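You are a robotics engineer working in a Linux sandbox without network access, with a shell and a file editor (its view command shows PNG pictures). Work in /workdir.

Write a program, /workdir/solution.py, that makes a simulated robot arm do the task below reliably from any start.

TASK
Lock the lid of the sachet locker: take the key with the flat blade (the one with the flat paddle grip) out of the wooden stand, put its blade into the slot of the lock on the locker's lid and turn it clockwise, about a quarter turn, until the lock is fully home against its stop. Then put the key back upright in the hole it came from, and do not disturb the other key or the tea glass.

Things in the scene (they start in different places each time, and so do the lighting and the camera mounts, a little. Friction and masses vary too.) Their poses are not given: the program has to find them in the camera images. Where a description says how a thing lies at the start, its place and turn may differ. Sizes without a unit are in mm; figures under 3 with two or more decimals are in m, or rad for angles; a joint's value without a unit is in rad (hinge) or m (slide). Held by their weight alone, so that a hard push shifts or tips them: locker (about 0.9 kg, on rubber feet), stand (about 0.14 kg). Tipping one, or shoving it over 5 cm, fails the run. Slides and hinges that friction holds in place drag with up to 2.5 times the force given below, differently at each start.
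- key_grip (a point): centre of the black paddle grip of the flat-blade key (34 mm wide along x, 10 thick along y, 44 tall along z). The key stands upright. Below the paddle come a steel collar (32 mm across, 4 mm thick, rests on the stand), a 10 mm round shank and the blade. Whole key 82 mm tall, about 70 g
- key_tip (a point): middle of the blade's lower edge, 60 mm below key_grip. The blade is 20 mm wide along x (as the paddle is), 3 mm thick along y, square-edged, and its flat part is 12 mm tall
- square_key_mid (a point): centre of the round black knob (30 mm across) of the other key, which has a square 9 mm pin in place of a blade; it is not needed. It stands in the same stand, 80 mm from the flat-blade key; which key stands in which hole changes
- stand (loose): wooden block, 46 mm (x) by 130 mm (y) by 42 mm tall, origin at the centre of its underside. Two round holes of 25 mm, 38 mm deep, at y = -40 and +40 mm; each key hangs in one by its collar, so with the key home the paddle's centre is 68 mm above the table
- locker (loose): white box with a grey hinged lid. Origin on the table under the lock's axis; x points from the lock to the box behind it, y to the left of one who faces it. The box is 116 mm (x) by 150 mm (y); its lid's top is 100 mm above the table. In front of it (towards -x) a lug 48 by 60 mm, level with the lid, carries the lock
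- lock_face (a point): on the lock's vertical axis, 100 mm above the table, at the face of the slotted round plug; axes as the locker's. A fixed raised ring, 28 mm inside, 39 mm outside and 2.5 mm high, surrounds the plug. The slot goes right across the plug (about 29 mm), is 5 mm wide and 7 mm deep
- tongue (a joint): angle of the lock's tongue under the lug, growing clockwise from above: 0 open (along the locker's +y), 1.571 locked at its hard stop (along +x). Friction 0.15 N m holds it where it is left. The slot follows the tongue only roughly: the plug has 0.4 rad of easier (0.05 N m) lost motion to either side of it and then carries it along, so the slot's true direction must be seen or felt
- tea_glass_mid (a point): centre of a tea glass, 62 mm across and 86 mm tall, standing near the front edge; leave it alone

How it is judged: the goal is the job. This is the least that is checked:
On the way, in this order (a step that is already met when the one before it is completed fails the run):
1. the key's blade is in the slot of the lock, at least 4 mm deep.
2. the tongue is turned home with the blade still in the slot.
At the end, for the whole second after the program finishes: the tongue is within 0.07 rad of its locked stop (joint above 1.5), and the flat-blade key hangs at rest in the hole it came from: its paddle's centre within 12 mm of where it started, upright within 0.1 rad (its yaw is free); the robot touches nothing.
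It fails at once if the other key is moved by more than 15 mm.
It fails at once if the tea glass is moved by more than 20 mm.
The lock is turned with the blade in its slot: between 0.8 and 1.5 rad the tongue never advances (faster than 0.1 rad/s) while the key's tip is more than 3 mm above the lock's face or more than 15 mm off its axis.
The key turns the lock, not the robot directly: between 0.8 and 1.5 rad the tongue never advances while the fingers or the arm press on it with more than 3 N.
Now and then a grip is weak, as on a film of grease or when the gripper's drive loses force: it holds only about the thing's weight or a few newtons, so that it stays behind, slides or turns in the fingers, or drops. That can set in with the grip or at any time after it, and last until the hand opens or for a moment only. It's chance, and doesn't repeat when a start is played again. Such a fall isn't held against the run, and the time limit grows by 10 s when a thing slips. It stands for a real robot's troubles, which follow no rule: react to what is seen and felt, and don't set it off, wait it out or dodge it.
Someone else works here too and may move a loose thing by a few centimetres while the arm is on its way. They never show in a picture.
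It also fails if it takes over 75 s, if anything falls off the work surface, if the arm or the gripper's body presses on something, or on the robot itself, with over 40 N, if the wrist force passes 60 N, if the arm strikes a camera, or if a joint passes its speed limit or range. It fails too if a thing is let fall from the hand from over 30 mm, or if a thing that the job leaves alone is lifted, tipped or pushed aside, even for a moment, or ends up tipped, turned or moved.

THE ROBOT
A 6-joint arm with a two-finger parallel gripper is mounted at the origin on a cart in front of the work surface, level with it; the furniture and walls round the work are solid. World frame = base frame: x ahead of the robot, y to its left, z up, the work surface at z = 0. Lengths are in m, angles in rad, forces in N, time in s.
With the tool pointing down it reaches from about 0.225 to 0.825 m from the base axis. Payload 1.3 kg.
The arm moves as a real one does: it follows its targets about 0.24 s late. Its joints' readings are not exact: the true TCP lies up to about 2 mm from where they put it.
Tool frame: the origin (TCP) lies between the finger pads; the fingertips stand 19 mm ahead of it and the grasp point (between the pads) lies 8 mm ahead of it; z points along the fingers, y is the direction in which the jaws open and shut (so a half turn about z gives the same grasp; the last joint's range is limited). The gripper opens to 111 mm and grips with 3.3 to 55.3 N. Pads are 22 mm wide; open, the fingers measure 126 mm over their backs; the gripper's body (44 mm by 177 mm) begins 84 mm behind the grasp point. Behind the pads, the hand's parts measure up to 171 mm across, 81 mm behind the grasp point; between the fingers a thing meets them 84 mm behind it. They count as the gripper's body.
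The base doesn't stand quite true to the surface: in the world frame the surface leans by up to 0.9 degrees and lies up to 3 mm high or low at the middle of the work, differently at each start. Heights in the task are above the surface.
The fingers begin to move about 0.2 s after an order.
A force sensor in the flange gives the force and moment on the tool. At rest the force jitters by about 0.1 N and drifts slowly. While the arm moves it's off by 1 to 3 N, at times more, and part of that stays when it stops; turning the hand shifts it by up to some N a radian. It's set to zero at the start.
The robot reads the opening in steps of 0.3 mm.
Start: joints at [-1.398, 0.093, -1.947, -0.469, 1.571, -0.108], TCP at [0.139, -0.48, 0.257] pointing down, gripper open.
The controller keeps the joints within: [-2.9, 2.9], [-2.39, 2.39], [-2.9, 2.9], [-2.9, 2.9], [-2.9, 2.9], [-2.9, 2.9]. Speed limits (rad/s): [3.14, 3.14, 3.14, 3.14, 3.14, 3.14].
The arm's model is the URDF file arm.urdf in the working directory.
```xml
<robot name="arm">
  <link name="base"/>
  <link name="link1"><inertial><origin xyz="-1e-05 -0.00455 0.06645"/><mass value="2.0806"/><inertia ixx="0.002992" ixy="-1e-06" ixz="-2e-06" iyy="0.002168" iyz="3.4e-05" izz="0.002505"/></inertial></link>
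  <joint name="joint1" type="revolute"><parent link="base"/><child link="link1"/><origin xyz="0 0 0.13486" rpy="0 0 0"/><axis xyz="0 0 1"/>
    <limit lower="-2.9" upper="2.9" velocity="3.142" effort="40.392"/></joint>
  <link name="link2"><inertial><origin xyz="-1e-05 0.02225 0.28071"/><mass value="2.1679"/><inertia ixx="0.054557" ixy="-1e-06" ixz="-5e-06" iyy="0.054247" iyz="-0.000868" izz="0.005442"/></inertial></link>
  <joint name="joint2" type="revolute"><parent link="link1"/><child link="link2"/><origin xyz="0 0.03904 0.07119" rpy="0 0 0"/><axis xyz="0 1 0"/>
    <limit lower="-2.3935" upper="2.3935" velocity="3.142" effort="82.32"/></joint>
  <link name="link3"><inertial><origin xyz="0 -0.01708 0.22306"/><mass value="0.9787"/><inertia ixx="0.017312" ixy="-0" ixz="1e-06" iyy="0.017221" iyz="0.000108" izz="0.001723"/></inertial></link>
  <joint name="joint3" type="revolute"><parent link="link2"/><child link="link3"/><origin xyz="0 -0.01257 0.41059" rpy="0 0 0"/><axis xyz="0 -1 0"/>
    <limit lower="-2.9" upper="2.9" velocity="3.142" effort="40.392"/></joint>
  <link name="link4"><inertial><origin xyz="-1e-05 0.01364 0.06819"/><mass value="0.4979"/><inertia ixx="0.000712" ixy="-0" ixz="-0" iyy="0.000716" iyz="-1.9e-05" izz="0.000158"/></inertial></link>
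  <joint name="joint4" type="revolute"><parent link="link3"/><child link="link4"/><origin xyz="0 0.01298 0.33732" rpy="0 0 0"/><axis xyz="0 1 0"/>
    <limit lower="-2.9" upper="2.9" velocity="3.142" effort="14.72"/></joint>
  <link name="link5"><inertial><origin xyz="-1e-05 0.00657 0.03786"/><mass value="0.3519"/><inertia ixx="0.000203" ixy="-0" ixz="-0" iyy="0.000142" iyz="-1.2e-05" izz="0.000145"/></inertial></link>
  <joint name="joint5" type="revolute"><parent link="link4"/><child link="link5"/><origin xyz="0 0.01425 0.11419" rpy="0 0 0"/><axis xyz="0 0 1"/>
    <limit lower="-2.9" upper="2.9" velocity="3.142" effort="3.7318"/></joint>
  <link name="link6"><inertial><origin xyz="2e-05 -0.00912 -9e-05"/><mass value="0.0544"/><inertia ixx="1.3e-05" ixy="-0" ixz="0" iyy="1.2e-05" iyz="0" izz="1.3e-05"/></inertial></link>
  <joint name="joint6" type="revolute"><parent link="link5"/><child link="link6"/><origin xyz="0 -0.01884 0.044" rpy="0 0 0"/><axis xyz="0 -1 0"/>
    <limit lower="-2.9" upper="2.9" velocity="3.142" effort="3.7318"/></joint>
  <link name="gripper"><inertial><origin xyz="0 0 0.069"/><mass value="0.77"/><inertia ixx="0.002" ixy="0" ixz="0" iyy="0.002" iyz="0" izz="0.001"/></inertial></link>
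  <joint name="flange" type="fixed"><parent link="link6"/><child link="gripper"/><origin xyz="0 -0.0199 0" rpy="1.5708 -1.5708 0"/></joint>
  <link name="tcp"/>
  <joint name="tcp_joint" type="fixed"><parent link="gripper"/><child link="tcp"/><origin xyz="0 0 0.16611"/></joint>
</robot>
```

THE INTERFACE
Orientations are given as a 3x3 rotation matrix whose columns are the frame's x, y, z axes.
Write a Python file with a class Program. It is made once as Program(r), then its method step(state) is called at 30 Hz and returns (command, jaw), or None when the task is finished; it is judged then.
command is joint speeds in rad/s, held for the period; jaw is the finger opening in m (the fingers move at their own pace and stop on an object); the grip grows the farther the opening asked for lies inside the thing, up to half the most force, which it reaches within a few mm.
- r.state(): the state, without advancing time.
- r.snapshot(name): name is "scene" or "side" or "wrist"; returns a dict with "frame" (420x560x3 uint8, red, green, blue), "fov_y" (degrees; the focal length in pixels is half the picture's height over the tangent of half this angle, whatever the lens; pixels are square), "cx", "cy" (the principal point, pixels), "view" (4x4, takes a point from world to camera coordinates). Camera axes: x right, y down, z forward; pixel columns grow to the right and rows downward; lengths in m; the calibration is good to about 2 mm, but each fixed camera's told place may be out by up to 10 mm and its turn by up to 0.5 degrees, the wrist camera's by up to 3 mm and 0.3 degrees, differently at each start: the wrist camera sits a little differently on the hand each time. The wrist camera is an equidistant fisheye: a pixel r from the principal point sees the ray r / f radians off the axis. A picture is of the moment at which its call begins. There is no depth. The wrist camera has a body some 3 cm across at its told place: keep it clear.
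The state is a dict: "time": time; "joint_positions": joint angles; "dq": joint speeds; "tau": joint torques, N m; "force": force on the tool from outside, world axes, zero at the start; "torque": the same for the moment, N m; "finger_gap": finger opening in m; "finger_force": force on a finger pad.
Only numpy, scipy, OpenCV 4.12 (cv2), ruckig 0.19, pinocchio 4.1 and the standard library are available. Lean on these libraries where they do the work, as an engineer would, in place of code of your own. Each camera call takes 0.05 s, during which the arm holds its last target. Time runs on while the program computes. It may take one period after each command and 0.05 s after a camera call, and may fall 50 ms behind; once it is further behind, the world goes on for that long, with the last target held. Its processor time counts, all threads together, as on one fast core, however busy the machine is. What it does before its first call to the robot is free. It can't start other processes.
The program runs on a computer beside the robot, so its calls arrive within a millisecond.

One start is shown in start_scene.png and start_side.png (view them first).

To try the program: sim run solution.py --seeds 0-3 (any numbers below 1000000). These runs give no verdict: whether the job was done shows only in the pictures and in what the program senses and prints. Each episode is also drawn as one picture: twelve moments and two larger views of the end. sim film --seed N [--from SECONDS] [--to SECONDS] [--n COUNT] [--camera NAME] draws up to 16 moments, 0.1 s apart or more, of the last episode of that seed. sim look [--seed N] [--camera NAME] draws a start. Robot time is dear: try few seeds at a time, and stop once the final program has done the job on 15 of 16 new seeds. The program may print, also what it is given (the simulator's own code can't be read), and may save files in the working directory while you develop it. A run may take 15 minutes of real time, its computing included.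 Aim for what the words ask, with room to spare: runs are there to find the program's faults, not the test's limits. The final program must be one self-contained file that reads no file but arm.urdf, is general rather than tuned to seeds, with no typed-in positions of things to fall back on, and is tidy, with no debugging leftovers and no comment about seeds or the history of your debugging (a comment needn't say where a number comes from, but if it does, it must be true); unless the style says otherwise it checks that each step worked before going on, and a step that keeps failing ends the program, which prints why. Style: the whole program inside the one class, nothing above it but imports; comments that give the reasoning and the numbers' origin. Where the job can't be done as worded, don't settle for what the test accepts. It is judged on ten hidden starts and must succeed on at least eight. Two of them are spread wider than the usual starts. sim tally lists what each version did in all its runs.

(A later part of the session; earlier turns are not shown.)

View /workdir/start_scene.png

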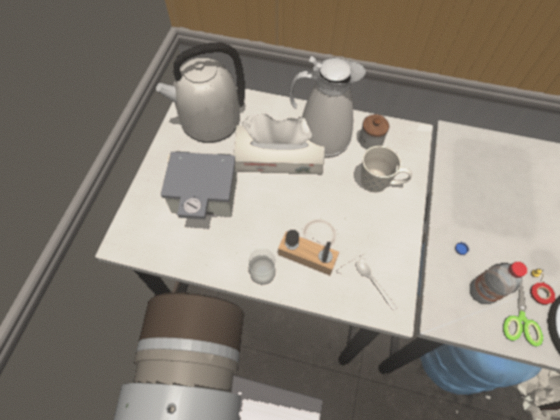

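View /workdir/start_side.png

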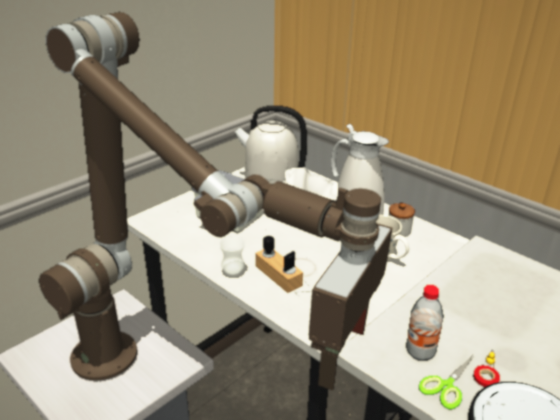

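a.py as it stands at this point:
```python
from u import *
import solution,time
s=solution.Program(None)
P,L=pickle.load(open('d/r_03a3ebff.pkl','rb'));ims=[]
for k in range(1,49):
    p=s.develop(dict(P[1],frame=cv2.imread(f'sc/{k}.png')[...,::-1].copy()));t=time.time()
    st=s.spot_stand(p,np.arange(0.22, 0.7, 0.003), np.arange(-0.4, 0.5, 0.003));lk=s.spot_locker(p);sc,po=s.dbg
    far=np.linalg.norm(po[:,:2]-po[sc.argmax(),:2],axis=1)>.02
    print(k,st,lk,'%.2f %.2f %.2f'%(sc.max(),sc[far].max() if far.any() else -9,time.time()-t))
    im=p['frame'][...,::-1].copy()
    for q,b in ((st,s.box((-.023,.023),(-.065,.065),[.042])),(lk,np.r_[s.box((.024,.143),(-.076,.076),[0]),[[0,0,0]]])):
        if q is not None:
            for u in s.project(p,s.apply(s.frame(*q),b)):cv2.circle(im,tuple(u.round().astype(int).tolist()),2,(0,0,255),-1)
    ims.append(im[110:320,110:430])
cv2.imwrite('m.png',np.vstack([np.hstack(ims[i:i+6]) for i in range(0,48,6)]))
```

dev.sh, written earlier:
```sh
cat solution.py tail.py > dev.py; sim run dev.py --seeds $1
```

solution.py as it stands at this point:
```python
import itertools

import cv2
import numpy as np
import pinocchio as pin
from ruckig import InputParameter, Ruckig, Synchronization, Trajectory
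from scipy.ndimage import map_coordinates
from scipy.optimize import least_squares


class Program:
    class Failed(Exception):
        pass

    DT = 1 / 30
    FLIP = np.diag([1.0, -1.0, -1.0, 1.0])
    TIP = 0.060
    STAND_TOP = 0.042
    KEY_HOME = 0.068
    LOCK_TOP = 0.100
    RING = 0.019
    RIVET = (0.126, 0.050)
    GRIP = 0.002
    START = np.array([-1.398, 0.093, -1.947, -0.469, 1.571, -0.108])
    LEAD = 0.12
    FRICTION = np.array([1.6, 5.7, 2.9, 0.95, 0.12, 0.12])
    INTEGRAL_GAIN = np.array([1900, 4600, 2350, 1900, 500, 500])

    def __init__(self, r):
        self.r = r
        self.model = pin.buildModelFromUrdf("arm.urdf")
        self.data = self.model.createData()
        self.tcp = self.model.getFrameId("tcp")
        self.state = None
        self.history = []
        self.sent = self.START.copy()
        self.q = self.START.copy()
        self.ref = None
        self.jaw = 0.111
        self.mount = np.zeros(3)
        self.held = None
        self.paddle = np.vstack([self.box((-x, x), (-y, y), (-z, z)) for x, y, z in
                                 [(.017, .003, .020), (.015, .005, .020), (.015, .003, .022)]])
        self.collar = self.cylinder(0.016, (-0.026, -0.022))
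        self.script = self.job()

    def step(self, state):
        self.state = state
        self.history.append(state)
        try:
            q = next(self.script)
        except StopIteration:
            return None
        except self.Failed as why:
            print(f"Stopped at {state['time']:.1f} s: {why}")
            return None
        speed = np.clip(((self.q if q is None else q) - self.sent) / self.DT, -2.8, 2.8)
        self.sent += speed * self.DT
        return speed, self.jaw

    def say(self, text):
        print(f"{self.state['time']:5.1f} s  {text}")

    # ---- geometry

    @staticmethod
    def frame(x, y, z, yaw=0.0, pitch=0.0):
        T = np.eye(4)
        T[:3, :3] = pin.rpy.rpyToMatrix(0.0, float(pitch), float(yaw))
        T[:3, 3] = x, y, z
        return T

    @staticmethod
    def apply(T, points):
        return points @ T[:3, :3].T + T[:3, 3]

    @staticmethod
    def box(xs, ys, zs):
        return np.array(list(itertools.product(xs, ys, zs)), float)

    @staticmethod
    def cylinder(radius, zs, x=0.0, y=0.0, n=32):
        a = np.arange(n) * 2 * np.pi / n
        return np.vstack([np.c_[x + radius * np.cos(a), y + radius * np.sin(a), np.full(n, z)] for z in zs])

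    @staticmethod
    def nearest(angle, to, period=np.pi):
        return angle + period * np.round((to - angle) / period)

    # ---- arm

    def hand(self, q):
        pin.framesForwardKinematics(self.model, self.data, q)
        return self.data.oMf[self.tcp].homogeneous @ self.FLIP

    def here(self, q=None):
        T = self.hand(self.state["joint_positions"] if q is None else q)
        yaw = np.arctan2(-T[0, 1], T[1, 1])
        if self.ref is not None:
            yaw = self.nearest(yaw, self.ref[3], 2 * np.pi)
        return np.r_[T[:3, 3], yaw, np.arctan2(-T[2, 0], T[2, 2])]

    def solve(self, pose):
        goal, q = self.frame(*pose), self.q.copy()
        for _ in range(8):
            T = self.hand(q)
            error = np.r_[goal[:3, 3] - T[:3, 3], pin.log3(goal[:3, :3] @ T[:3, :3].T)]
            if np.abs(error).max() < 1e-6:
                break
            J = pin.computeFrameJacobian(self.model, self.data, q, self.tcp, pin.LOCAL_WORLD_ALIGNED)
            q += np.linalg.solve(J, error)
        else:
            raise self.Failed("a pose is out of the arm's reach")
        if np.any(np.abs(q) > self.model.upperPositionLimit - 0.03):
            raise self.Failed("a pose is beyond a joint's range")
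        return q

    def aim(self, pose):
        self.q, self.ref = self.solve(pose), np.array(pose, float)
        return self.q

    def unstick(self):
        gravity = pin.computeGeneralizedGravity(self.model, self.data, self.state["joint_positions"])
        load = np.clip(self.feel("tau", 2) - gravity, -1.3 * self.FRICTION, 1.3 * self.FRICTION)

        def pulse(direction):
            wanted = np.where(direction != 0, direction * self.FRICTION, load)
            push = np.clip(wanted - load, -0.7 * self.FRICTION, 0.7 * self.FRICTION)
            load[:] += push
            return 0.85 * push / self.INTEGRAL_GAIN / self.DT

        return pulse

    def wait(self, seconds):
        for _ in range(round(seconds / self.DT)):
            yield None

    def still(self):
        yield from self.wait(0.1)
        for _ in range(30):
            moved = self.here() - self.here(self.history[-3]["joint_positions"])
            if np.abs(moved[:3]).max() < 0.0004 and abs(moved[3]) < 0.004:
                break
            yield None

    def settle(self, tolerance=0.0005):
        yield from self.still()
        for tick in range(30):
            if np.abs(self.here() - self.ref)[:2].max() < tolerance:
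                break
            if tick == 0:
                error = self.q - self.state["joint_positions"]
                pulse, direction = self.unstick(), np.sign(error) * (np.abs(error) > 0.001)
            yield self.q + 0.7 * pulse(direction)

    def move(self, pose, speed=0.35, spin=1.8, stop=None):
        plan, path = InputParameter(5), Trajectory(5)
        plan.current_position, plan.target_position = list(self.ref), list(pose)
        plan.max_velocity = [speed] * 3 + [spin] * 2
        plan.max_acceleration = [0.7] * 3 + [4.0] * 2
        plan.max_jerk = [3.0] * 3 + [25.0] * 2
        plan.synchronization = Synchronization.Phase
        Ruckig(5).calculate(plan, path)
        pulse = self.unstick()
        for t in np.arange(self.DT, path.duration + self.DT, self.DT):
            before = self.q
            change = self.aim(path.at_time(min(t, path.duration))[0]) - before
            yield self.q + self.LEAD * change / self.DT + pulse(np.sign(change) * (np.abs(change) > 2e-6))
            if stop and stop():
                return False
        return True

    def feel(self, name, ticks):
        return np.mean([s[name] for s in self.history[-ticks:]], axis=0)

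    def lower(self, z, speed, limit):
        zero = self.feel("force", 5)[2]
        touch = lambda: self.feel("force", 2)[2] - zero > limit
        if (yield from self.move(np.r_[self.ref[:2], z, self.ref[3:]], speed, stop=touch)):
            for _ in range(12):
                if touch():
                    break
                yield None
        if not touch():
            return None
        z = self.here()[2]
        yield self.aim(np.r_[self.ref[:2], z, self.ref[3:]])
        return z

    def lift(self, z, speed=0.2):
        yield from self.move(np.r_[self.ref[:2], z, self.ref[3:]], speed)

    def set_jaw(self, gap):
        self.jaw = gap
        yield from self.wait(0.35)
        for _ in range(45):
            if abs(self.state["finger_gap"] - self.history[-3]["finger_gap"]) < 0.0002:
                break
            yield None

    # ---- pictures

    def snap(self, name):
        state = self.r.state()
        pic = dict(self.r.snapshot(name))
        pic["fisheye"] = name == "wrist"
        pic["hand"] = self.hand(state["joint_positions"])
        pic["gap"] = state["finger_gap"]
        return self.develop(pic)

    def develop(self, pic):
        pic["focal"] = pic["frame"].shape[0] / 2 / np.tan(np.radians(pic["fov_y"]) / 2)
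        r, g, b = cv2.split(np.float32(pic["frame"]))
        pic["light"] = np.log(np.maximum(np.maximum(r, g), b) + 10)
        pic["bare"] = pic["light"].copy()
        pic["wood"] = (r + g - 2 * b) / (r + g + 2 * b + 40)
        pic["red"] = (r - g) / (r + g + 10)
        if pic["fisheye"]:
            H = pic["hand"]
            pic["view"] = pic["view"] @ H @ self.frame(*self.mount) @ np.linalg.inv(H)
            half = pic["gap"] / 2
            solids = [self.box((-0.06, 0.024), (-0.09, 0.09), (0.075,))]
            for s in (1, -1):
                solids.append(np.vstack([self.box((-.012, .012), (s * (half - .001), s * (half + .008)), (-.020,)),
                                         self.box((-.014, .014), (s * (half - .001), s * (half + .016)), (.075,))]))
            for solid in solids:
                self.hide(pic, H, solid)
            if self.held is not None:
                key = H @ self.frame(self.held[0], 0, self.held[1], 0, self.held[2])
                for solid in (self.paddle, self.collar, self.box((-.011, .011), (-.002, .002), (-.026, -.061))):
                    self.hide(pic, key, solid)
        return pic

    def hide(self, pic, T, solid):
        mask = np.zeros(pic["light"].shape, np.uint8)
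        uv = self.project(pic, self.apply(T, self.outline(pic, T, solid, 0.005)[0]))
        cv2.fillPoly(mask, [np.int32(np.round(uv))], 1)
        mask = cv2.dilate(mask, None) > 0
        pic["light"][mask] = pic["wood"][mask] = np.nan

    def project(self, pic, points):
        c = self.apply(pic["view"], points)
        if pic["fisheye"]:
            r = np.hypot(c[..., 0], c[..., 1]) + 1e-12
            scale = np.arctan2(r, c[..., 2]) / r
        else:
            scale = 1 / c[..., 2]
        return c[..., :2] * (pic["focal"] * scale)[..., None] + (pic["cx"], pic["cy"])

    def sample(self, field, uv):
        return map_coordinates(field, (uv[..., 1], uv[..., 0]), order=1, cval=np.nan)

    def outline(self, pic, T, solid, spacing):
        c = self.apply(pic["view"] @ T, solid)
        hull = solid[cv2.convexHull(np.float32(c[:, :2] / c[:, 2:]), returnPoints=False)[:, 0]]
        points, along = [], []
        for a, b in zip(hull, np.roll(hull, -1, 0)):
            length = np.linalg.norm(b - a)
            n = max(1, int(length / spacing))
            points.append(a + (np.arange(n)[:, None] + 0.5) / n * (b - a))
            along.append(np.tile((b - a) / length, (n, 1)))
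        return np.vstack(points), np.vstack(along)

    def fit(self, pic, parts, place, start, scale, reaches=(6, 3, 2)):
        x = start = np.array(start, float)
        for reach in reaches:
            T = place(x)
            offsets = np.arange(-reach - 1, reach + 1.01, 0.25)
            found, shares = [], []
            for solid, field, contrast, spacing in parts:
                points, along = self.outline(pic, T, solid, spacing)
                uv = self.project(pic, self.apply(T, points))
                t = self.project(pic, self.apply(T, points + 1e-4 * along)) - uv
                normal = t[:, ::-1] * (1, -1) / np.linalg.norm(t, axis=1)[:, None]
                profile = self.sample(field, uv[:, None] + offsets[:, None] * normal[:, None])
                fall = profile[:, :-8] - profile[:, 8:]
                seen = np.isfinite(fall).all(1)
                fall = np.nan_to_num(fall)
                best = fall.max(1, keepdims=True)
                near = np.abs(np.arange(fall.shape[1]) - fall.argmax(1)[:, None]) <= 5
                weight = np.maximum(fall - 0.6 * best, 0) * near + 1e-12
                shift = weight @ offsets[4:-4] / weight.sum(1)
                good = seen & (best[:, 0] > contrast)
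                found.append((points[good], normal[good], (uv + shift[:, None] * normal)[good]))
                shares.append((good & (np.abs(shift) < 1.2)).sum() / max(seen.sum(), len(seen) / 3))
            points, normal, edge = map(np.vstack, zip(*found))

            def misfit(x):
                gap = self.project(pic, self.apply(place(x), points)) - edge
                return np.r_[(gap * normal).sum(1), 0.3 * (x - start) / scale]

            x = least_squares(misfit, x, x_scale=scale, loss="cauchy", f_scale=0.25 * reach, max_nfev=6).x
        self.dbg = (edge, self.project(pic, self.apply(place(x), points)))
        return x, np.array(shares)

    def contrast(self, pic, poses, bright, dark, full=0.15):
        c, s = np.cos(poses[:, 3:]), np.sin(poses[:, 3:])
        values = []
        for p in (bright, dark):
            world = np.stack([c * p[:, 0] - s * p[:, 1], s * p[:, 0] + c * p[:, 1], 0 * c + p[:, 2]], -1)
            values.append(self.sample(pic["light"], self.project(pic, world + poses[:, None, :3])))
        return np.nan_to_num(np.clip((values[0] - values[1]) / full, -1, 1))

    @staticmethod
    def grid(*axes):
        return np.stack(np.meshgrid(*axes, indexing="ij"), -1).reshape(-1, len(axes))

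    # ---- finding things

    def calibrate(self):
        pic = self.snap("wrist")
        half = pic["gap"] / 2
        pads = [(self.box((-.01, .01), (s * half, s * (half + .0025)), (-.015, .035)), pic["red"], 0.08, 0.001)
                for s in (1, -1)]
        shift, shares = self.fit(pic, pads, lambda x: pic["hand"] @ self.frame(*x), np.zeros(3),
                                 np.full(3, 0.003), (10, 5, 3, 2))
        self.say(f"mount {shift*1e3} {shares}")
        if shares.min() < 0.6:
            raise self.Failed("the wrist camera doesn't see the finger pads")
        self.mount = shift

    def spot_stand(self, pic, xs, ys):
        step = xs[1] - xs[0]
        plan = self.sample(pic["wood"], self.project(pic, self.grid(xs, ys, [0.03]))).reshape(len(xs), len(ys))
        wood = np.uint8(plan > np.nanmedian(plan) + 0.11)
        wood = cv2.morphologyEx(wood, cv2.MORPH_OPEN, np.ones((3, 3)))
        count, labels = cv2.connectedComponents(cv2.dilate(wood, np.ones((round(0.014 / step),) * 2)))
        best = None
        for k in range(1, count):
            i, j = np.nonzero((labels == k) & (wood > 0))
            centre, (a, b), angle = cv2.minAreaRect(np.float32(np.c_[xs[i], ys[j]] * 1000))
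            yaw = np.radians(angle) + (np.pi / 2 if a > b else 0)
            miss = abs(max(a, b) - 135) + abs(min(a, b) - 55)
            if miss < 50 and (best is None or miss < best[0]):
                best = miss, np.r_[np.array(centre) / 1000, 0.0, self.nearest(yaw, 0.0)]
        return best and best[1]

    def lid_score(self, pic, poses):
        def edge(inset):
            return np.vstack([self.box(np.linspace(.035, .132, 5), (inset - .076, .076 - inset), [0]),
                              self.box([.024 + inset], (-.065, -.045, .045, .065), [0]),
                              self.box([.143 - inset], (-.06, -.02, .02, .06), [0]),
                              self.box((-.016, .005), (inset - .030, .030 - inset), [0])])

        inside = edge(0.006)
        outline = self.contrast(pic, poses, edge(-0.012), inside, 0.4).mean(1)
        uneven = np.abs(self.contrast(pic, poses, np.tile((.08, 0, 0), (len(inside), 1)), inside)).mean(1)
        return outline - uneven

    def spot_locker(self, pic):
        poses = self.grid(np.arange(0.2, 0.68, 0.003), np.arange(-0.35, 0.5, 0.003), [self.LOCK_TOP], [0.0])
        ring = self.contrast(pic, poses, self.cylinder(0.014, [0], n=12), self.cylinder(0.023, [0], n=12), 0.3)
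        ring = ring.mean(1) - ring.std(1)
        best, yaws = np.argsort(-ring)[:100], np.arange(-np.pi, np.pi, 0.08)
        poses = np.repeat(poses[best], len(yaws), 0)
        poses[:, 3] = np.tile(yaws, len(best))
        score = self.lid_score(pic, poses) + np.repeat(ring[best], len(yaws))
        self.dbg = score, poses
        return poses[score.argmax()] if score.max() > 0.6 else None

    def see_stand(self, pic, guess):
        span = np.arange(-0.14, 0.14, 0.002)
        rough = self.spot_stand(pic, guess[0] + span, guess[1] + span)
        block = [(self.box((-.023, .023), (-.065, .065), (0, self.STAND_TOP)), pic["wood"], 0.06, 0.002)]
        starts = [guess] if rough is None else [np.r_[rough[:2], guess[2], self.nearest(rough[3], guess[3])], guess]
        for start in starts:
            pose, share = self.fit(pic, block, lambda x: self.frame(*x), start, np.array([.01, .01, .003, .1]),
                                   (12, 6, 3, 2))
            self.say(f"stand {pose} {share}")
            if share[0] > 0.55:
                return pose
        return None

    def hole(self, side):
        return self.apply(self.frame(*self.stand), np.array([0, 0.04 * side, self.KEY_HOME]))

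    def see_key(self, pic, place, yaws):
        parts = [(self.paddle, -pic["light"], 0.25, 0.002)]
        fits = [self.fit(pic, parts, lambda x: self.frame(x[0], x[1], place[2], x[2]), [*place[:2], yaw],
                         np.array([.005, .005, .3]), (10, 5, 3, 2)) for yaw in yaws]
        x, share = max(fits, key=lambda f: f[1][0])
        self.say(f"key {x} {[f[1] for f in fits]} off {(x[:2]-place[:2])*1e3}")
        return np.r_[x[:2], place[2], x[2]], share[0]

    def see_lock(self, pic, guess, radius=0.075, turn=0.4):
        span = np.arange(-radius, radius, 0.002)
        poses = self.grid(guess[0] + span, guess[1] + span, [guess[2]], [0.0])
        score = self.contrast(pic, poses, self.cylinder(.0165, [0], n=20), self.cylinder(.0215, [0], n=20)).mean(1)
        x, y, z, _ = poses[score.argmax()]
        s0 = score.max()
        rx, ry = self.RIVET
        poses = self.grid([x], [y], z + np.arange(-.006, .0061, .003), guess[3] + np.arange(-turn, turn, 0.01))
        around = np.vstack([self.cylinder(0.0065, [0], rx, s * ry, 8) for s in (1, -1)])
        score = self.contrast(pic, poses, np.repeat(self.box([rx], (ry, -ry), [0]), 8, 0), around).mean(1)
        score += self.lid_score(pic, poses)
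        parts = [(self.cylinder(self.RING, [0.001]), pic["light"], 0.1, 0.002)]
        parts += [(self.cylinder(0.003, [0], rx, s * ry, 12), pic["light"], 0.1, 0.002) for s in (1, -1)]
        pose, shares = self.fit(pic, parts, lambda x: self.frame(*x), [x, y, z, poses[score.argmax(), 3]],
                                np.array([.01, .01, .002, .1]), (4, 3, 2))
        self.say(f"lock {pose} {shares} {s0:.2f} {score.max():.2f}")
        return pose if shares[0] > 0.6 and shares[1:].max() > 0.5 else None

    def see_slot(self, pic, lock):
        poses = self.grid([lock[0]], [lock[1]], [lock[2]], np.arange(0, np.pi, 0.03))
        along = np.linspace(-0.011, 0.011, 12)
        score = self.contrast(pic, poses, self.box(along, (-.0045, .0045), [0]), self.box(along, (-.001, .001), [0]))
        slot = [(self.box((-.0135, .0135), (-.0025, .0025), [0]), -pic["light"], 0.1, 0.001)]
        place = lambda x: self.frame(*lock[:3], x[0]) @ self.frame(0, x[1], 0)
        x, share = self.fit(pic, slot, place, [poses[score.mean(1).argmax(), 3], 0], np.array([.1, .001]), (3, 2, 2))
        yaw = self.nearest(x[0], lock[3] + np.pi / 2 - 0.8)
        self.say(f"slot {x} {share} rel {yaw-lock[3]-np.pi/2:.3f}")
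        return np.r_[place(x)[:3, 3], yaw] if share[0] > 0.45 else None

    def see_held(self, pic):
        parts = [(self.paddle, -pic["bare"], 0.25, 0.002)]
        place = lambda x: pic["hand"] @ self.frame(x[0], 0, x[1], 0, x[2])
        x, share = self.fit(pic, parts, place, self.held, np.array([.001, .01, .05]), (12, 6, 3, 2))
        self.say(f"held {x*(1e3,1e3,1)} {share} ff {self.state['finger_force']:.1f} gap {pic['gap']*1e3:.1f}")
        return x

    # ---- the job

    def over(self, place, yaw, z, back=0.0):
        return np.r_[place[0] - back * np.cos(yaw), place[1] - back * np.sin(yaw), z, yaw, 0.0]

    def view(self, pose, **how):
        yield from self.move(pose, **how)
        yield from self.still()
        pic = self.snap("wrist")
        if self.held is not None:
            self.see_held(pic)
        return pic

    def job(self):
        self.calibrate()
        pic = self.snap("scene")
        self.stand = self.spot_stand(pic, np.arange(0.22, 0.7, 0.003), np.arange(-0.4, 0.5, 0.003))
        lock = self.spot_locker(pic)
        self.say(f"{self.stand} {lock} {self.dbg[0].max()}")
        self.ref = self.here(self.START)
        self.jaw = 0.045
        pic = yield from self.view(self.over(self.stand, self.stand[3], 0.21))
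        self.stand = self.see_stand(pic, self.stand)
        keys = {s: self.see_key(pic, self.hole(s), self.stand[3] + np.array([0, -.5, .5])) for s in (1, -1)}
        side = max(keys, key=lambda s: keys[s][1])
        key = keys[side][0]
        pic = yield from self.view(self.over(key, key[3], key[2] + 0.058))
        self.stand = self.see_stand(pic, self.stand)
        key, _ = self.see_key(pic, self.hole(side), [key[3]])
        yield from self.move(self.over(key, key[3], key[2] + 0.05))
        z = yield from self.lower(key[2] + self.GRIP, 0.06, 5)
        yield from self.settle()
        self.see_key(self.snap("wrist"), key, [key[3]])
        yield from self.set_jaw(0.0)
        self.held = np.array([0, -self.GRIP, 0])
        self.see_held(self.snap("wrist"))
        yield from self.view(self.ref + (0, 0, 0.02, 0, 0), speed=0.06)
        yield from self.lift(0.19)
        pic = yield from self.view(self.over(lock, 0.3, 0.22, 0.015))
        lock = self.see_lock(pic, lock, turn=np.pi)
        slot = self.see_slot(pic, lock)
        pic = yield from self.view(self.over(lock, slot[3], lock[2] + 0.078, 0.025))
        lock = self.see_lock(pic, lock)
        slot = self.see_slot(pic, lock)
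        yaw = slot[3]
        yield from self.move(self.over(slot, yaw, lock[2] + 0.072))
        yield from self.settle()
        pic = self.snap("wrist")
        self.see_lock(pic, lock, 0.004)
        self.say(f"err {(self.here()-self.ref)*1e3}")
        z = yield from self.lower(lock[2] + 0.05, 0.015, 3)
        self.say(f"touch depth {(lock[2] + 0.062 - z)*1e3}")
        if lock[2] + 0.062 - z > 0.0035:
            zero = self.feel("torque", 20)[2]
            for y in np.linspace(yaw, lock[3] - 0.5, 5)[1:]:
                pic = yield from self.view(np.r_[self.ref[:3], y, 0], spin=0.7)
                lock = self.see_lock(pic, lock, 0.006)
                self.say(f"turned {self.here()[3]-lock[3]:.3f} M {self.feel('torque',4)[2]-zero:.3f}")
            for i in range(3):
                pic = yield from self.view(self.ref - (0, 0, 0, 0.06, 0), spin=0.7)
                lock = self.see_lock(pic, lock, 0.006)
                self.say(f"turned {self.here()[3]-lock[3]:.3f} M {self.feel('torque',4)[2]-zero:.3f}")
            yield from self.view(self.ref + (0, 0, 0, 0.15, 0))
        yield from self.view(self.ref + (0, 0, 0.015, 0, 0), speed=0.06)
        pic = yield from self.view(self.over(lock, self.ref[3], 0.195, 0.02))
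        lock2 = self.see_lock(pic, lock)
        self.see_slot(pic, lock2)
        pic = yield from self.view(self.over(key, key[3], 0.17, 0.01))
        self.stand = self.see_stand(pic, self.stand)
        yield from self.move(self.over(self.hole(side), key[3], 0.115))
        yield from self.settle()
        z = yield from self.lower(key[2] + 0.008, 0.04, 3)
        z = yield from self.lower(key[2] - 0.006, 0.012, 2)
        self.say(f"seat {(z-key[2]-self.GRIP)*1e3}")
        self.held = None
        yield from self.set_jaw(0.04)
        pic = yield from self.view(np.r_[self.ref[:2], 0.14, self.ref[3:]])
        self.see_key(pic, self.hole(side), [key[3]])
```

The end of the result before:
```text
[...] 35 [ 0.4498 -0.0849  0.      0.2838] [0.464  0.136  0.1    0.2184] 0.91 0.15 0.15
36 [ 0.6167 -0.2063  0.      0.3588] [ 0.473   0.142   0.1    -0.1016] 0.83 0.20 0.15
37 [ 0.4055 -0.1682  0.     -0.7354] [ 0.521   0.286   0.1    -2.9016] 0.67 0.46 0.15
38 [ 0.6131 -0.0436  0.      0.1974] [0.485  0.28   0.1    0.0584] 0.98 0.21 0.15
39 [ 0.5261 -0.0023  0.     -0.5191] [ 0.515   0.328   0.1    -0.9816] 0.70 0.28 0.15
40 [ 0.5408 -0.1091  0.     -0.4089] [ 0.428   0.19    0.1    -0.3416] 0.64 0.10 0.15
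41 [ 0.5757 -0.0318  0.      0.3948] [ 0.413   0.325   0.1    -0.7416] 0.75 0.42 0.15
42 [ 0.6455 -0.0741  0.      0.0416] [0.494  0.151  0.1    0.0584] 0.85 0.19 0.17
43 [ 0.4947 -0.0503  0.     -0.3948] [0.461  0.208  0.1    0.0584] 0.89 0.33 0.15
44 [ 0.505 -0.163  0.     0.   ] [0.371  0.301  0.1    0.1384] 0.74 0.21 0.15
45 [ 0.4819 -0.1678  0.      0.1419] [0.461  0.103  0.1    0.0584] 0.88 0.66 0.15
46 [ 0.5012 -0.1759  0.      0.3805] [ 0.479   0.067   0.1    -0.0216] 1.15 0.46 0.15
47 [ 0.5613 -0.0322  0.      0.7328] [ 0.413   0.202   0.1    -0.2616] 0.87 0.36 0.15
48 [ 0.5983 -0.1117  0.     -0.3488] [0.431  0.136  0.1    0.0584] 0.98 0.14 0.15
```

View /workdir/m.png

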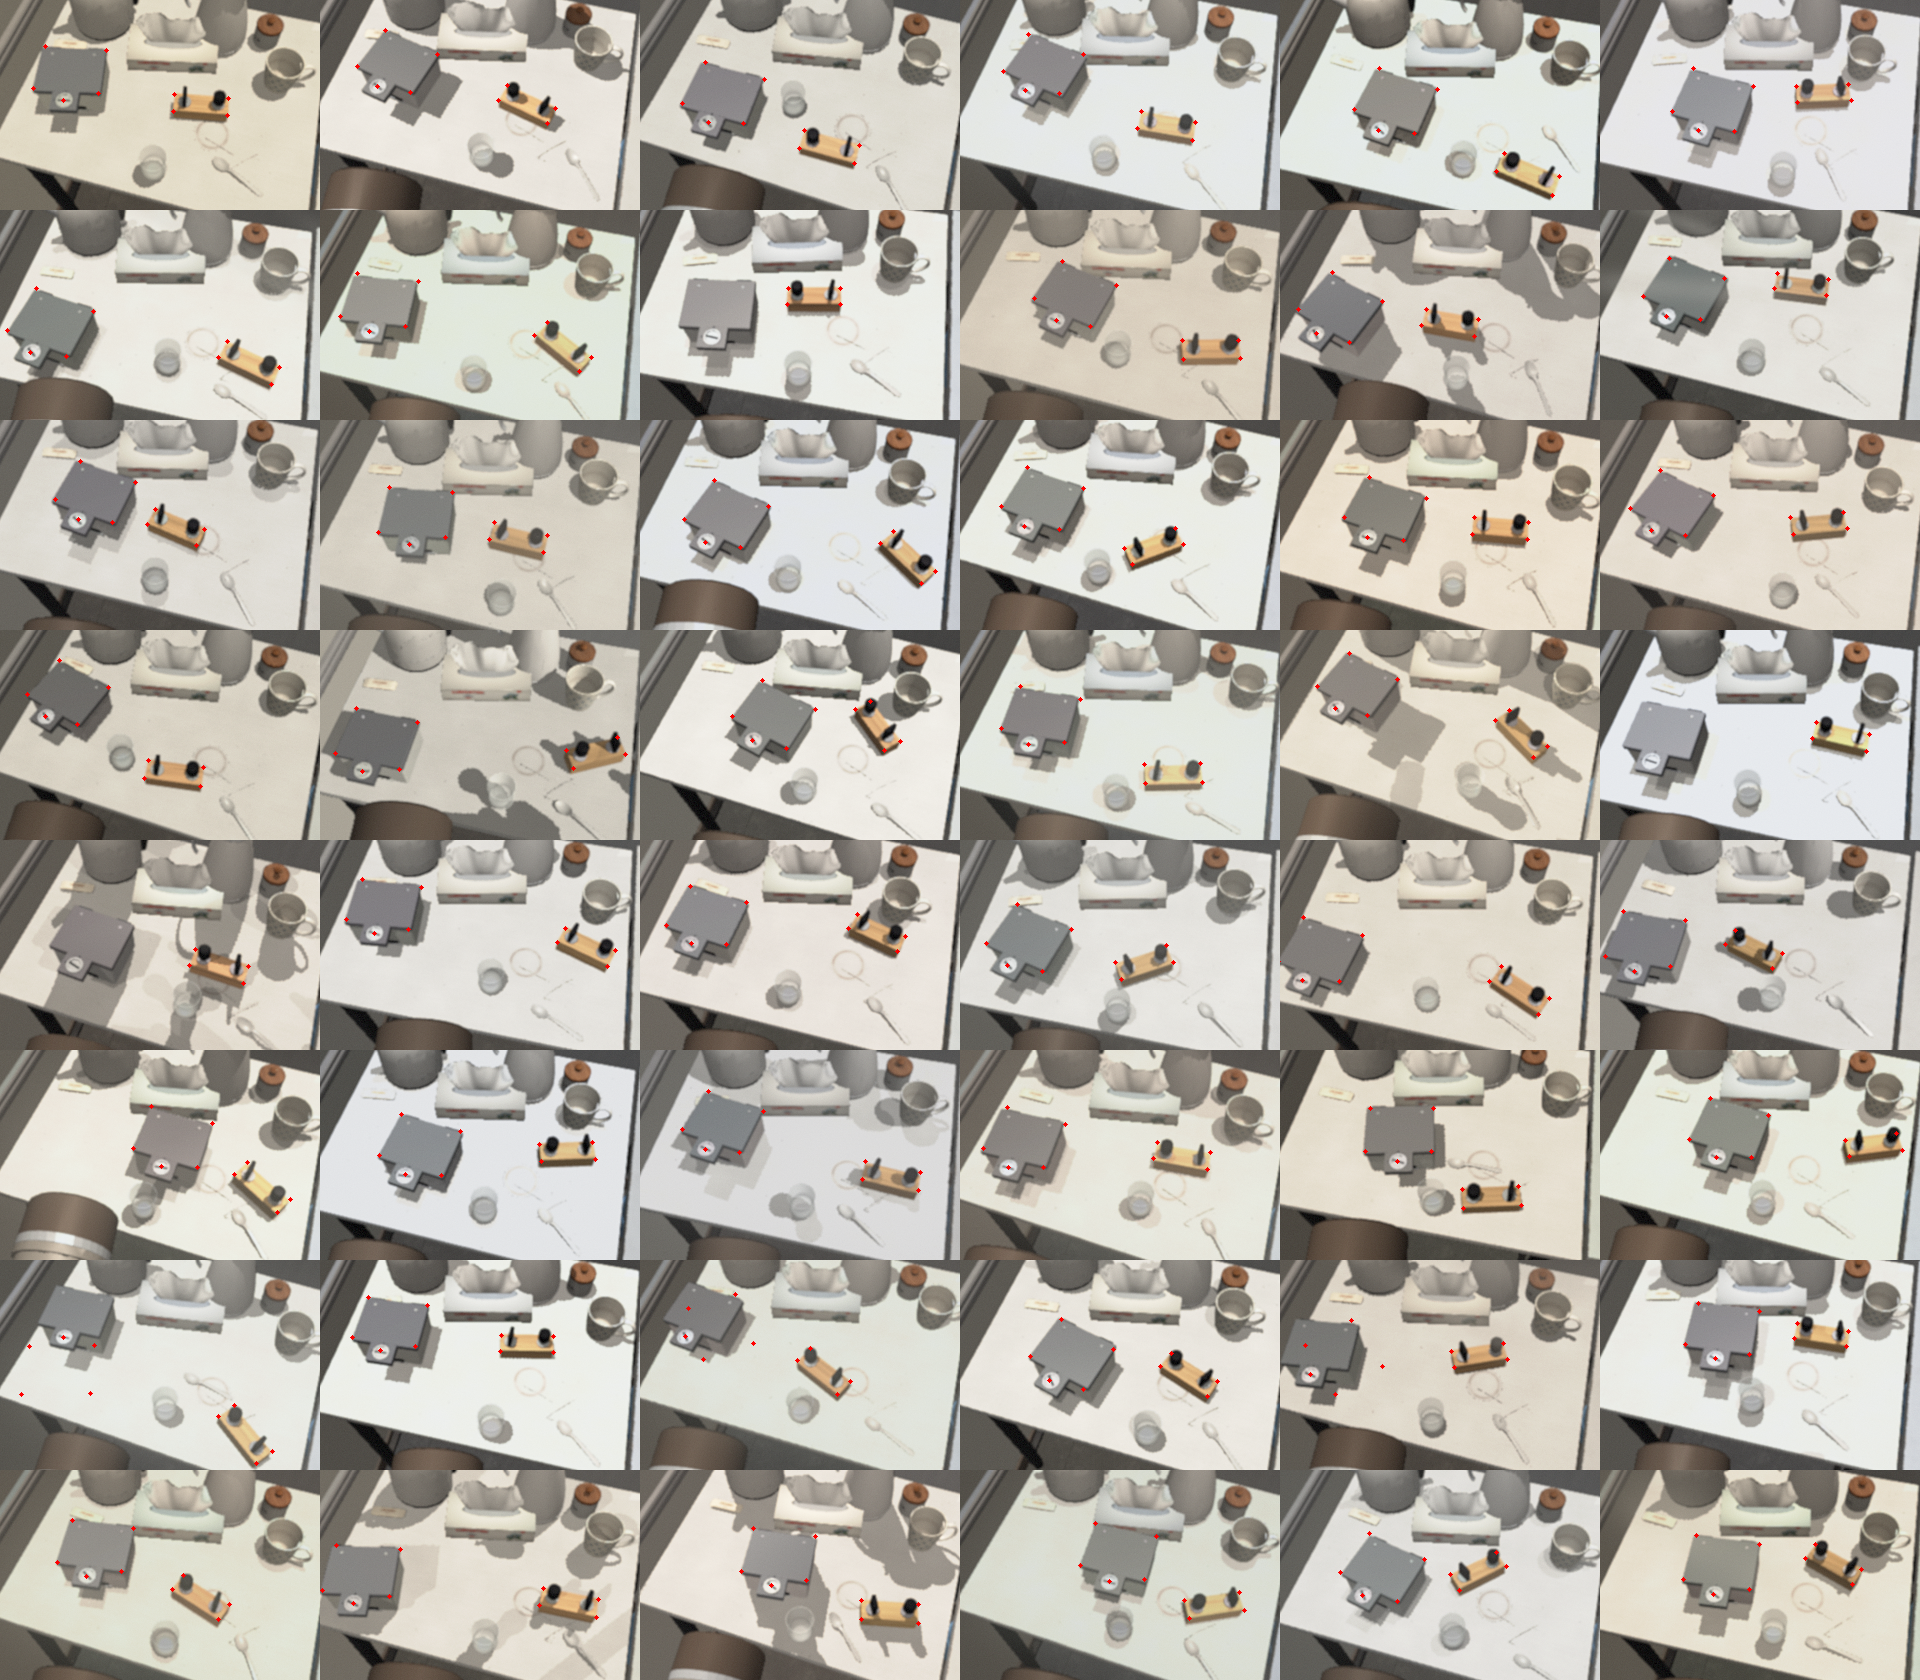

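```bash
cd /workdir; python3 - <<'E'
exec(open('ed.py').read())
rep("""        return outline - uneven
""","""        plug = self.contrast(pic, poses, self.cylinder(0.012, [0], n=len(inside)), inside, 0.3).mean(1)
        return outline + plug - uneven
""")
rep("(len(inside), 1)), inside)).mean(1)","(len(inside), 1)), inside, 0.3)).mean(1)")
rep("if score.max() > 0.6 else None","if score.max() > 0.8 else None")
save()
E
python3 a.py | awk '{print $1,$(NF-3),$(NF-2),$(NF-1)}' | column -c 200
python3 - <<'E'
exec(open('ed.py').read())
cut("    def see_held(","    # ---- the job",'''    def see_held(self, pic, start):
        parts = [(self.paddle, -pic["bare"], 0.25, 0.002)]
        place = lambda x: pic["hand"] @ self.frame(x[0], 0, x[1], 0, x[2])
        fits = []
        for slide in (0, 0.012, 0.024):
            x, share = self.fit(pic, parts, place, start - (0, slide, 0), np.array([.001, .01, .01]), (12, 6, 3, 2))
            fits.append((share[0], x))
            if share[0] > 0.66:
                break
        share, x = max(fits, key=lambda f: f[0])
        self.say(f"held {x*(1e3,1e3,1)} {share:.2f} ff {self.state['finger_force']:.1f} gap {pic['gap']*1e3:.1f}")
        return x

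''')
rep('''    DT = 1 / 30
''','''    class Dropped(Exception):
        pass

    DT = 1 / 30
    HOME = np.pi / 2 - 1.571 - 0.4
    CARRY = 0.125
''')
rep('''            if stop and stop():
                return False
''','''            if self.held is not None and self.jaw == 0 and self.state["finger_gap"] < 0.005:
                raise self.Dropped
            if stop and stop():
                return False
''')
rep("        self.held = None\n        self.paddle","        self.held = None\n        self.slipped = False\n        self.stand = self.lock = self.side = None\n        self.locked = False\n        self.paddle")
cut("    def over(",None,'''    def over(self, place, yaw, z, back=0.0):
        return np.r_[place[0] - back * np.cos(yaw), place[1] - back * np.sin(yaw), z, yaw, 0.0]

    def tip_over(self, place, yaw, z, back=0.0):
        x, height, pitch = self.held
        key = self.frame(*self.over(place, yaw, z + self.TIP, back))
        return np.r_[(key @ np.linalg.inv(self.frame(x, 0, height, 0, pitch)))[:3, 3], yaw, -pitch]

    def tip(self):
        x, height, pitch = self.held
        key = self.frame(*self.here()) @ self.frame(x, 0, height, 0, pitch)
        return self.apply(key, np.array([0, 0, -self.TIP]))

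    def lower_tip(self, z, speed, limit):
        return (yield from self.lower(self.ref[2] + z - self.tip()[2], speed, limit)) is not None

    def look(self):
        yield from self.still()
        pic = self.snap("wrist")
        if self.held is not None:
            if pic["gap"] < 0.005:
                raise self.Dropped
            seen = self.see_held(pic, self.held)
            if np.any(np.abs(seen - self.held) > (0.001, 0.0015, 0.04)):
                self.say("the key has slipped in the fingers")
                self.held, self.slipped = seen, True
        return pic

    def view(self, pose, **how):
        yield from self.move(pose, **how)
        return (yield from self.look())

    def weak(self):
        return self.feel("finger_force", 3) < 15 or self.state["finger_gap"] > 0.0115

    def grip(self):
        yield from self.set_jaw(0.0)
        if not 0.008 < self.state["finger_gap"] < 0.012:
            return False
        self.held = self.see_held(self.snap("wrist"), np.array([0, -self.GRIP, 0])) * (1, 1, 0)
        self.slipped = False
        return True

    def release(self, gap=0.045):
        self.held = None
        yield from self.set_jaw(gap)

    def find_stand(self, pic):
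        for _ in range(2):
            pose = self.see_stand(pic, self.stand)
            if pose is not None:
                self.stand = pose
                return pic
            pic = yield from self.view(self.over(self.stand, self.stand[3], 0.24, 0.02))
        raise self.Failed("the wrist camera can't find the stand")

    def choose_key(self):
        pic = yield from self.view(self.over(self.stand, self.stand[3], 0.21))
        pic = yield from self.find_stand(pic)
        keys = {s: self.see_key(pic, self.hole(s), self.stand[3] + np.array([0, -0.7, 0.7])) for s in (1, -1)}
        self.side = max(keys, key=lambda s: keys[s][1])
        if keys[self.side][1] < 0.6:
            raise self.Failed("neither key in the stand has a flat paddle")
        return keys[self.side][0]

    def take_key(self, key):
        for _ in range(7):
            hover = self.over(key, key[3], key[2] + 0.056)
            pic = yield from self.find_stand((yield from self.view(hover)))
            key, share = self.see_key(pic, self.hole(self.side), [key[3]])
            if share < 0.6:
                key, share = self.see_key(pic, self.hole(self.side), self.stand[3] + np.array([-1, 0, 1, np.pi / 2]))
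                key[3] = self.nearest(key[3], self.stand[3])
            if share < 0.6:
                raise self.Dropped
            if np.linalg.norm(key[:2] - self.ref[:2]) > 0.006:
                continue
            yield from self.move(self.over(key, key[3], key[2] + 0.05))
            if (yield from self.lower(key[2] + self.GRIP, 0.07, 5)) is None:
                yield from self.settle(0.001)
                seen, share = self.see_key(self.snap("wrist"), key, [key[3]])
                if share > 0.6 and np.linalg.norm(seen[:2] - key[:2]) < 0.003 and (yield from self.grip()):
                    yield from self.view(self.ref + (0, 0, 0.02, 0, 0), speed=0.06)
                    if not self.slipped and not self.weak():
                        return
                    yield from self.lower_tip(key[2] - self.TIP - 0.003, 0.02, 2.5)
                yield from self.release()
            self.say("no good grip on the key; trying again")
            yield from self.lift(hover[2])
        raise self.Failed("can't get a firm grip on the key")

    def find_lock(self, yaw):
        for height in (0.16, 0.16, 0.22):
            pic = yield from self.view(self.tip_over(self.lock, yaw, height, 0.015))
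            pose = self.see_lock(pic, self.lock, turn=np.pi)
            slot = None if pose is None else self.see_slot(pic, pose)
            if slot is not None:
                self.lock = pose
                return slot
            rough = pose if pose is not None else self.spot_locker(self.snap("scene"))
            self.lock = self.lock if rough is None else rough
        raise self.Failed("the wrist camera can't find the lock")

    def look_at_slot(self, yaw):
        pic = yield from self.view(self.tip_over(self.lock, yaw, self.lock[2] + 0.018, 0.025))
        pose = self.see_lock(pic, self.lock)
        slot = None if pose is None else self.see_slot(pic, pose)
        if slot is None:
            return (yield from self.find_lock(self.lock[3]))
        self.lock = pose
        return slot

    def insert(self, slot):
        misses = 0
        for _ in range(8):
            before, slot = slot, (yield from self.look_at_slot(slot[3]))
            if np.linalg.norm(slot[:2] - before[:2]) > 0.008 or abs(slot[3] - self.ref[3]) > 0.2:
                continue
            aside = (0, 0, 0.001, -0.001, 0.002, -0.002)[misses]
            spot = self.apply(self.frame(*slot), np.array([0, aside, 0]))
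            yield from self.move(self.tip_over(spot, slot[3], slot[2] + 0.010))
            yield from self.settle()
            held = self.held
            seen = self.see_lock((yield from self.look()), self.lock, 0.004)
            if seen is None or np.linalg.norm(seen[:2] - self.lock[:2]) > 0.002 or self.held is not held:
                continue
            touched = yield from self.lower_tip(slot[2] - 0.014, 0.015, 3)
            yield from self.look()
            depth = slot[2] - self.tip()[2]
            self.say(f"depth {depth * 1000:.1f} mm")
            if touched and depth > 0.0045:
                return
            yield from self.move(self.ref + (0, 0, 0.02, 0, 0), speed=0.06)
            misses += 1
            if misses == 6:
                break
        raise self.Failed("the blade won't go into the slot")

    def regrip(self):
        self.say("taking a fresh grip in the lock")
        start = self.held
        yield from self.release(0.016)
        x, height, _ = self.see_held(self.snap("wrist"), start)
        key = self.apply(self.frame(*self.here()), np.array([x, 0, height]))
        yield from self.move(self.over(key, self.ref[3], key[2] + self.GRIP), speed=0.05)
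        yield from self.settle()
        if not (yield from self.grip()):
            raise self.Dropped

    def turn(self):
        zero = self.feel("torque", 8)[2]
        torque = lambda ticks: self.feel("torque", ticks)[2] - zero
        drag = None
        for _ in range(14):
            if self.slipped or self.weak():
                pried = max(self.state["finger_gap"] - 0.010, 0) / 0.022
                yield from self.move(self.ref + (0, 0, 0, pried + 0.08, 0))
                yield from self.regrip()
            left = self.ref[3] - (self.lock[3] + self.HOME - 0.12)
            step, before = max(left, 0.05), self.here()[3] - self.lock[3]
            yield from self.move(self.ref - (0, 0, 0, step, 0), spin=0.9, stop=lambda: self.weak() or torque(2) > 0.6)
            pose = self.see_lock((yield from self.look()), self.lock, 0.008)
            self.lock = self.lock if pose is None else pose
            turned = self.here()[3] - self.lock[3]
            self.say(f"turned {turned:.3f} M {torque(4):.3f}")
            if self.slipped or self.weak() or turned > self.HOME - 0.1:
                continue
            if drag is not None and (torque(4) > drag + 0.07 or before - turned < 0.4 * step) or turned < self.HOME - 0.35:
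                break
            drag = torque(4) if drag is None else drag
        yield from self.move(self.ref + (0, 0, 0, 0.17, 0))
        yield from self.settle(0.001)

    def withdraw(self):
        for _ in range(4):
            if self.slipped or self.weak():
                yield from self.regrip()
            down = self.tip()[2]
            yield from self.view(self.ref + (0, 0, 0.005, 0, 0), speed=0.03)
            if not self.slipped and not self.weak():
                return (yield from self.move(self.ref + (0, 0, 0.018, 0, 0), speed=0.06))
            yield from self.lower_tip(down - 0.003, 0.015, 3)
        raise self.Failed("can't draw the key out of the lock")

    def lock_lid(self):
        yield from self.lift(self.ref[2] + self.CARRY - self.tip()[2])
        slot = yield from self.find_lock(0.3)
        for _ in range(4):
            yield from self.insert(slot)
            yield from self.turn()
            yield from self.withdraw()
            slot = yield from self.look_at_slot(self.ref[3])
            short = slot[3] - self.lock[3] - self.HOME
            self.say(f"short of the stop by {short:.3f} rad")
            if short < 0.03:
                self.locked = True
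                return
        raise self.Failed("the lock won't turn home")

    def put_back(self):
        yield from self.lift(self.ref[2] + self.CARRY - self.tip()[2])
        yaw = self.stand[3]
        yield from self.find_stand((yield from self.view(self.tip_over(self.hole(self.side), yaw, self.CARRY, 0.01))))
        for _ in range(5):
            hole, held = self.hole(self.side), self.held
            yield from self.move(self.tip_over(hole, self.stand[3], self.stand[2] + self.STAND_TOP + 0.012))
            yield from self.settle(0.0007)
            yield from self.find_stand((yield from self.look()))
            if np.linalg.norm(self.hole(self.side)[:2] - hole[:2]) > 0.0015 or self.held is not held:
                continue
            seat = hole[2] - self.TIP
            if not (yield from self.lower_tip(seat + 0.006, 0.04, 3)):
                yield from self.lower_tip(seat - 0.010, 0.012, 2)
            yield from self.look()
            self.say(f"seat {(self.tip()[2] - seat) * 1e3:.1f}")
            if self.tip()[2] < seat + 0.005:
                break
            yield from self.lift(self.ref[2] + self.STAND_TOP + 0.02 - self.tip()[2], 0.06)
        else:
            raise self.Failed("the key won't go back into its hole")
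        yield from self.release(0.04)
        pic = yield from self.view(np.r_[self.ref[:2], self.ref[2] + 0.065, self.ref[3:]], speed=0.15)
        key, share = self.see_key(pic, hole, [self.ref[3]])
        if share < 0.6 or np.linalg.norm(key[:2] - hole[:2]) > 0.008:
            raise self.Dropped

    def job(self):
        self.calibrate()
        pic = self.snap("scene")
        self.stand = self.spot_stand(pic, np.arange(0.22, 0.72, 0.003), np.arange(-0.4, 0.5, 0.003))
        self.lock = self.spot_locker(pic)
        if self.stand is None or self.lock is None:
            raise self.Failed("the scene camera doesn't show the stand and the locker")
        self.ref = self.here(self.START)
        self.jaw = 0.045
        key = yield from self.choose_key()
        try:
            yield from self.take_key(key)
            yield from self.lock_lid()
            yield from self.put_back()
            self.say("DONE")
        except self.Dropped:
            self.say("DROPPED")
            yield from self.wait(1)
            self.held = None
            yield from self.lift(0.25)
            yield from self.look()
            self.snap("scene")
''')
save()
E
sh dev.sh 3-8 > o.txt 2>&1;  grep -v -e ' key \[' -e drawn -e ' held' -e 'stand \[' -e 'lock \[' o.txt
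```

```text
seed 3: ran (32.0 s, 0.22 s of it while the program computed)
  peaks (forces smoothed over 0.04 s; joint_speed as a share of its limit): {'wrist_N': 8.98, 'joint_speed': 0.47}; upsets: ['locker was moved 25 mm at 5.4 s']
  printed:
      0.0 s  mount [ 0.9132 -0.5536  1.0618] [0.9653 1.    ]
     10.1 s  slot [1.133 0.   ] [0.5312] rel -0.475
     11.5 s  slot [1.1351 0.0001] [0.9219] rel -0.476
     14.3 s  depth 8.6 mm
     16.7 s  turned -0.509 M 0.234
     17.2 s  turned -0.560 M 0.237
     17.8 s  turned -0.592 M 0.274
     18.4 s  turned -0.594 M 0.280
     22.4 s  slot [2.7185 0.0001] [0.9844] rel -1.974
     22.4 s  short of the stop by -0.003 rad
     29.0 s  seat -1.4
     30.6 s  DONE
    d/r_04005395.pkl
seed 4: ran (33.74 s, 0.23 s of it while the program computed)
  peaks (forces smoothed over 0.04 s; joint_speed as a share of its limit): {'wrist_N': 5.58, 'joint_speed': 0.55}
  printed:
      0.0 s  mount [ 1.202  -0.5784 -2.4192] [0.9653 0.9931]
      9.7 s  slot [ 1.1784 -0.    ] [0.9844] rel -0.183
     11.1 s  the key has slipped in the fingers
     11.1 s  slot [1.1833 0.0002] [0.9688] rel -0.180
     13.5 s  depth 4.9 mm
     14.0 s  taking a fresh grip in the lock
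     18.9 s  turned -0.451 M 0.133
     19.5 s  turned -0.454 M 0.132
     20.1 s  turned -0.516 M 0.145
     20.7 s  turned -0.567 M 0.146
     21.3 s  turned -0.592 M 0.203
     21.9 s  turned -0.596 M 0.212
     24.6 s  slot [2.3416 0.    ] [0.9844] rel -1.968
     24.6 s  short of the stop by 0.003 rad
     30.7 s  seat -1.3
     32.4 s  DONE
    d/r_03954b9f.pkl
seed 5: ran (29.53 s, 0.2 s of it while the program computed)
  peaks (forces smoothed over 0.04 s; joint_speed as a share of its limit): {'wrist_N': 9.55, 'joint_speed': 0.48}
  printed:
      0.0 s  mount [ 2.8422 -1.1466 -1.417 ] [0.9583 1.    ]
      9.7 s  slot [ 1.0423 -0.0004] [0.9844] rel -0.416
     10.9 s  slot [1.0529 0.0001] [0.9844] rel -0.406
     13.5 s  depth 8.0 mm
     15.9 s  turned -0.513 M 0.069
     16.5 s  turned -0.562 M 0.050
     17.1 s  turned -0.607 M 0.243
     20.1 s  slot [2.6203 0.0003] [1.] rel -1.977
     20.1 s  short of the stop by -0.006 rad
     26.5 s  seat -1.3
     28.2 s  DONE
    d/r_03853ba8.pkl
seed 6: ran (29.54 s, 0.24 s of it while the program computed)
  peaks (forces smoothed over 0.04 s; joint_speed as a share of its limit): {'wrist_N': 10.25, 'joint_speed': 0.52}
  printed:
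      0.0 s  mount [ 0.6837 -1.4144  2.0733] [0.9583 0.9931]
     10.2 s  slot [ 1.0649 -0.0001] [0.9844] rel -0.442
     11.4 s  slot [ 1.0644 -0.0001] [0.9688] rel -0.445
     14.1 s  depth 5.6 mm
     16.5 s  turned -0.508 M 0.384
     17.0 s  turned -0.558 M 0.386
     17.6 s  turned -0.604 M 0.530
     20.8 s  slot [2.6768 0.0001] [0.9219] rel -1.975
     20.8 s  short of the stop by -0.004 rad
     22.9 s  the key has slipped in the fingers
     26.5 s  seat 2.2
     28.2 s  DONE
    d/r_03a3ebff.pkl
seed 7: ran (35.93 s, 0.7 s of it while the program computed)
  peaks (forces smoothed over 0.04 s; joint_speed as a share of its limit): {'wrist_N': 7.44, 'joint_speed': 0.44}
  printed:
      0.0 s  mount [0.5553 0.2389 0.4115] [0.9722 0.9931]
     12.6 s  slot [0.9609 0.0001] [1.] rel -0.472
     14.0 s  slot [ 0.9604 -0.0001] [0.9844] rel -0.472
     16.7 s  depth 6.8 mm
     19.1 s  the key has slipped in the fingers
     19.1 s  turned -0.510 M 0.302
     19.6 s  taking a fresh grip in the lock
     21.8 s  turned -0.518 M 0.272
     22.4 s  turned -0.569 M 0.313
     22.9 s  turned -0.611 M 0.301
     23.5 s  turned -0.629 M 0.300
     26.4 s  slot [2.5683 0.0002] [1.] rel -1.969
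     26.4 s  short of the stop by 0.002 rad
     32.9 s  seat 1.1
     34.6 s  DONE
    d/r_039aacfb.pkl
seed 8: ran (32.85 s, 0.3 s of it while the program computed)
  peaks (forces smoothed over 0.04 s; joint_speed as a share of its limit): {'wrist_N': 7.9, 'joint_speed': 0.57}; upsets: ['locker was moved 16 mm at 10.8 s']
  printed:
      0.0 s  mount [0.059  0.6015 0.4699] [0.9792 1.    ]
     10.1 s  slot [1.323  0.0001] [0.5781] rel -0.386
     11.6 s  slot [1.3178 0.0002] [1.] rel -0.392
     12.3 s  slot [1.3237 0.0001] [1.] rel -0.388
     15.1 s  depth 7.3 mm
     17.5 s  turned -0.427 M 0.295
     18.2 s  turned -0.515 M 0.292
     18.7 s  turned -0.565 M 0.298
     19.3 s  turned -0.613 M 0.361
     19.9 s  turned -0.621 M 0.393
     23.2 s  slot [2.7721 0.    ] [0.9844] rel -1.974
     23.2 s  short of the stop by -0.003 rad
     29.8 s  seat 0.1
     31.5 s  DONE
    d/r_0390cb96.pkl
6 run
bash: column: command not found
```

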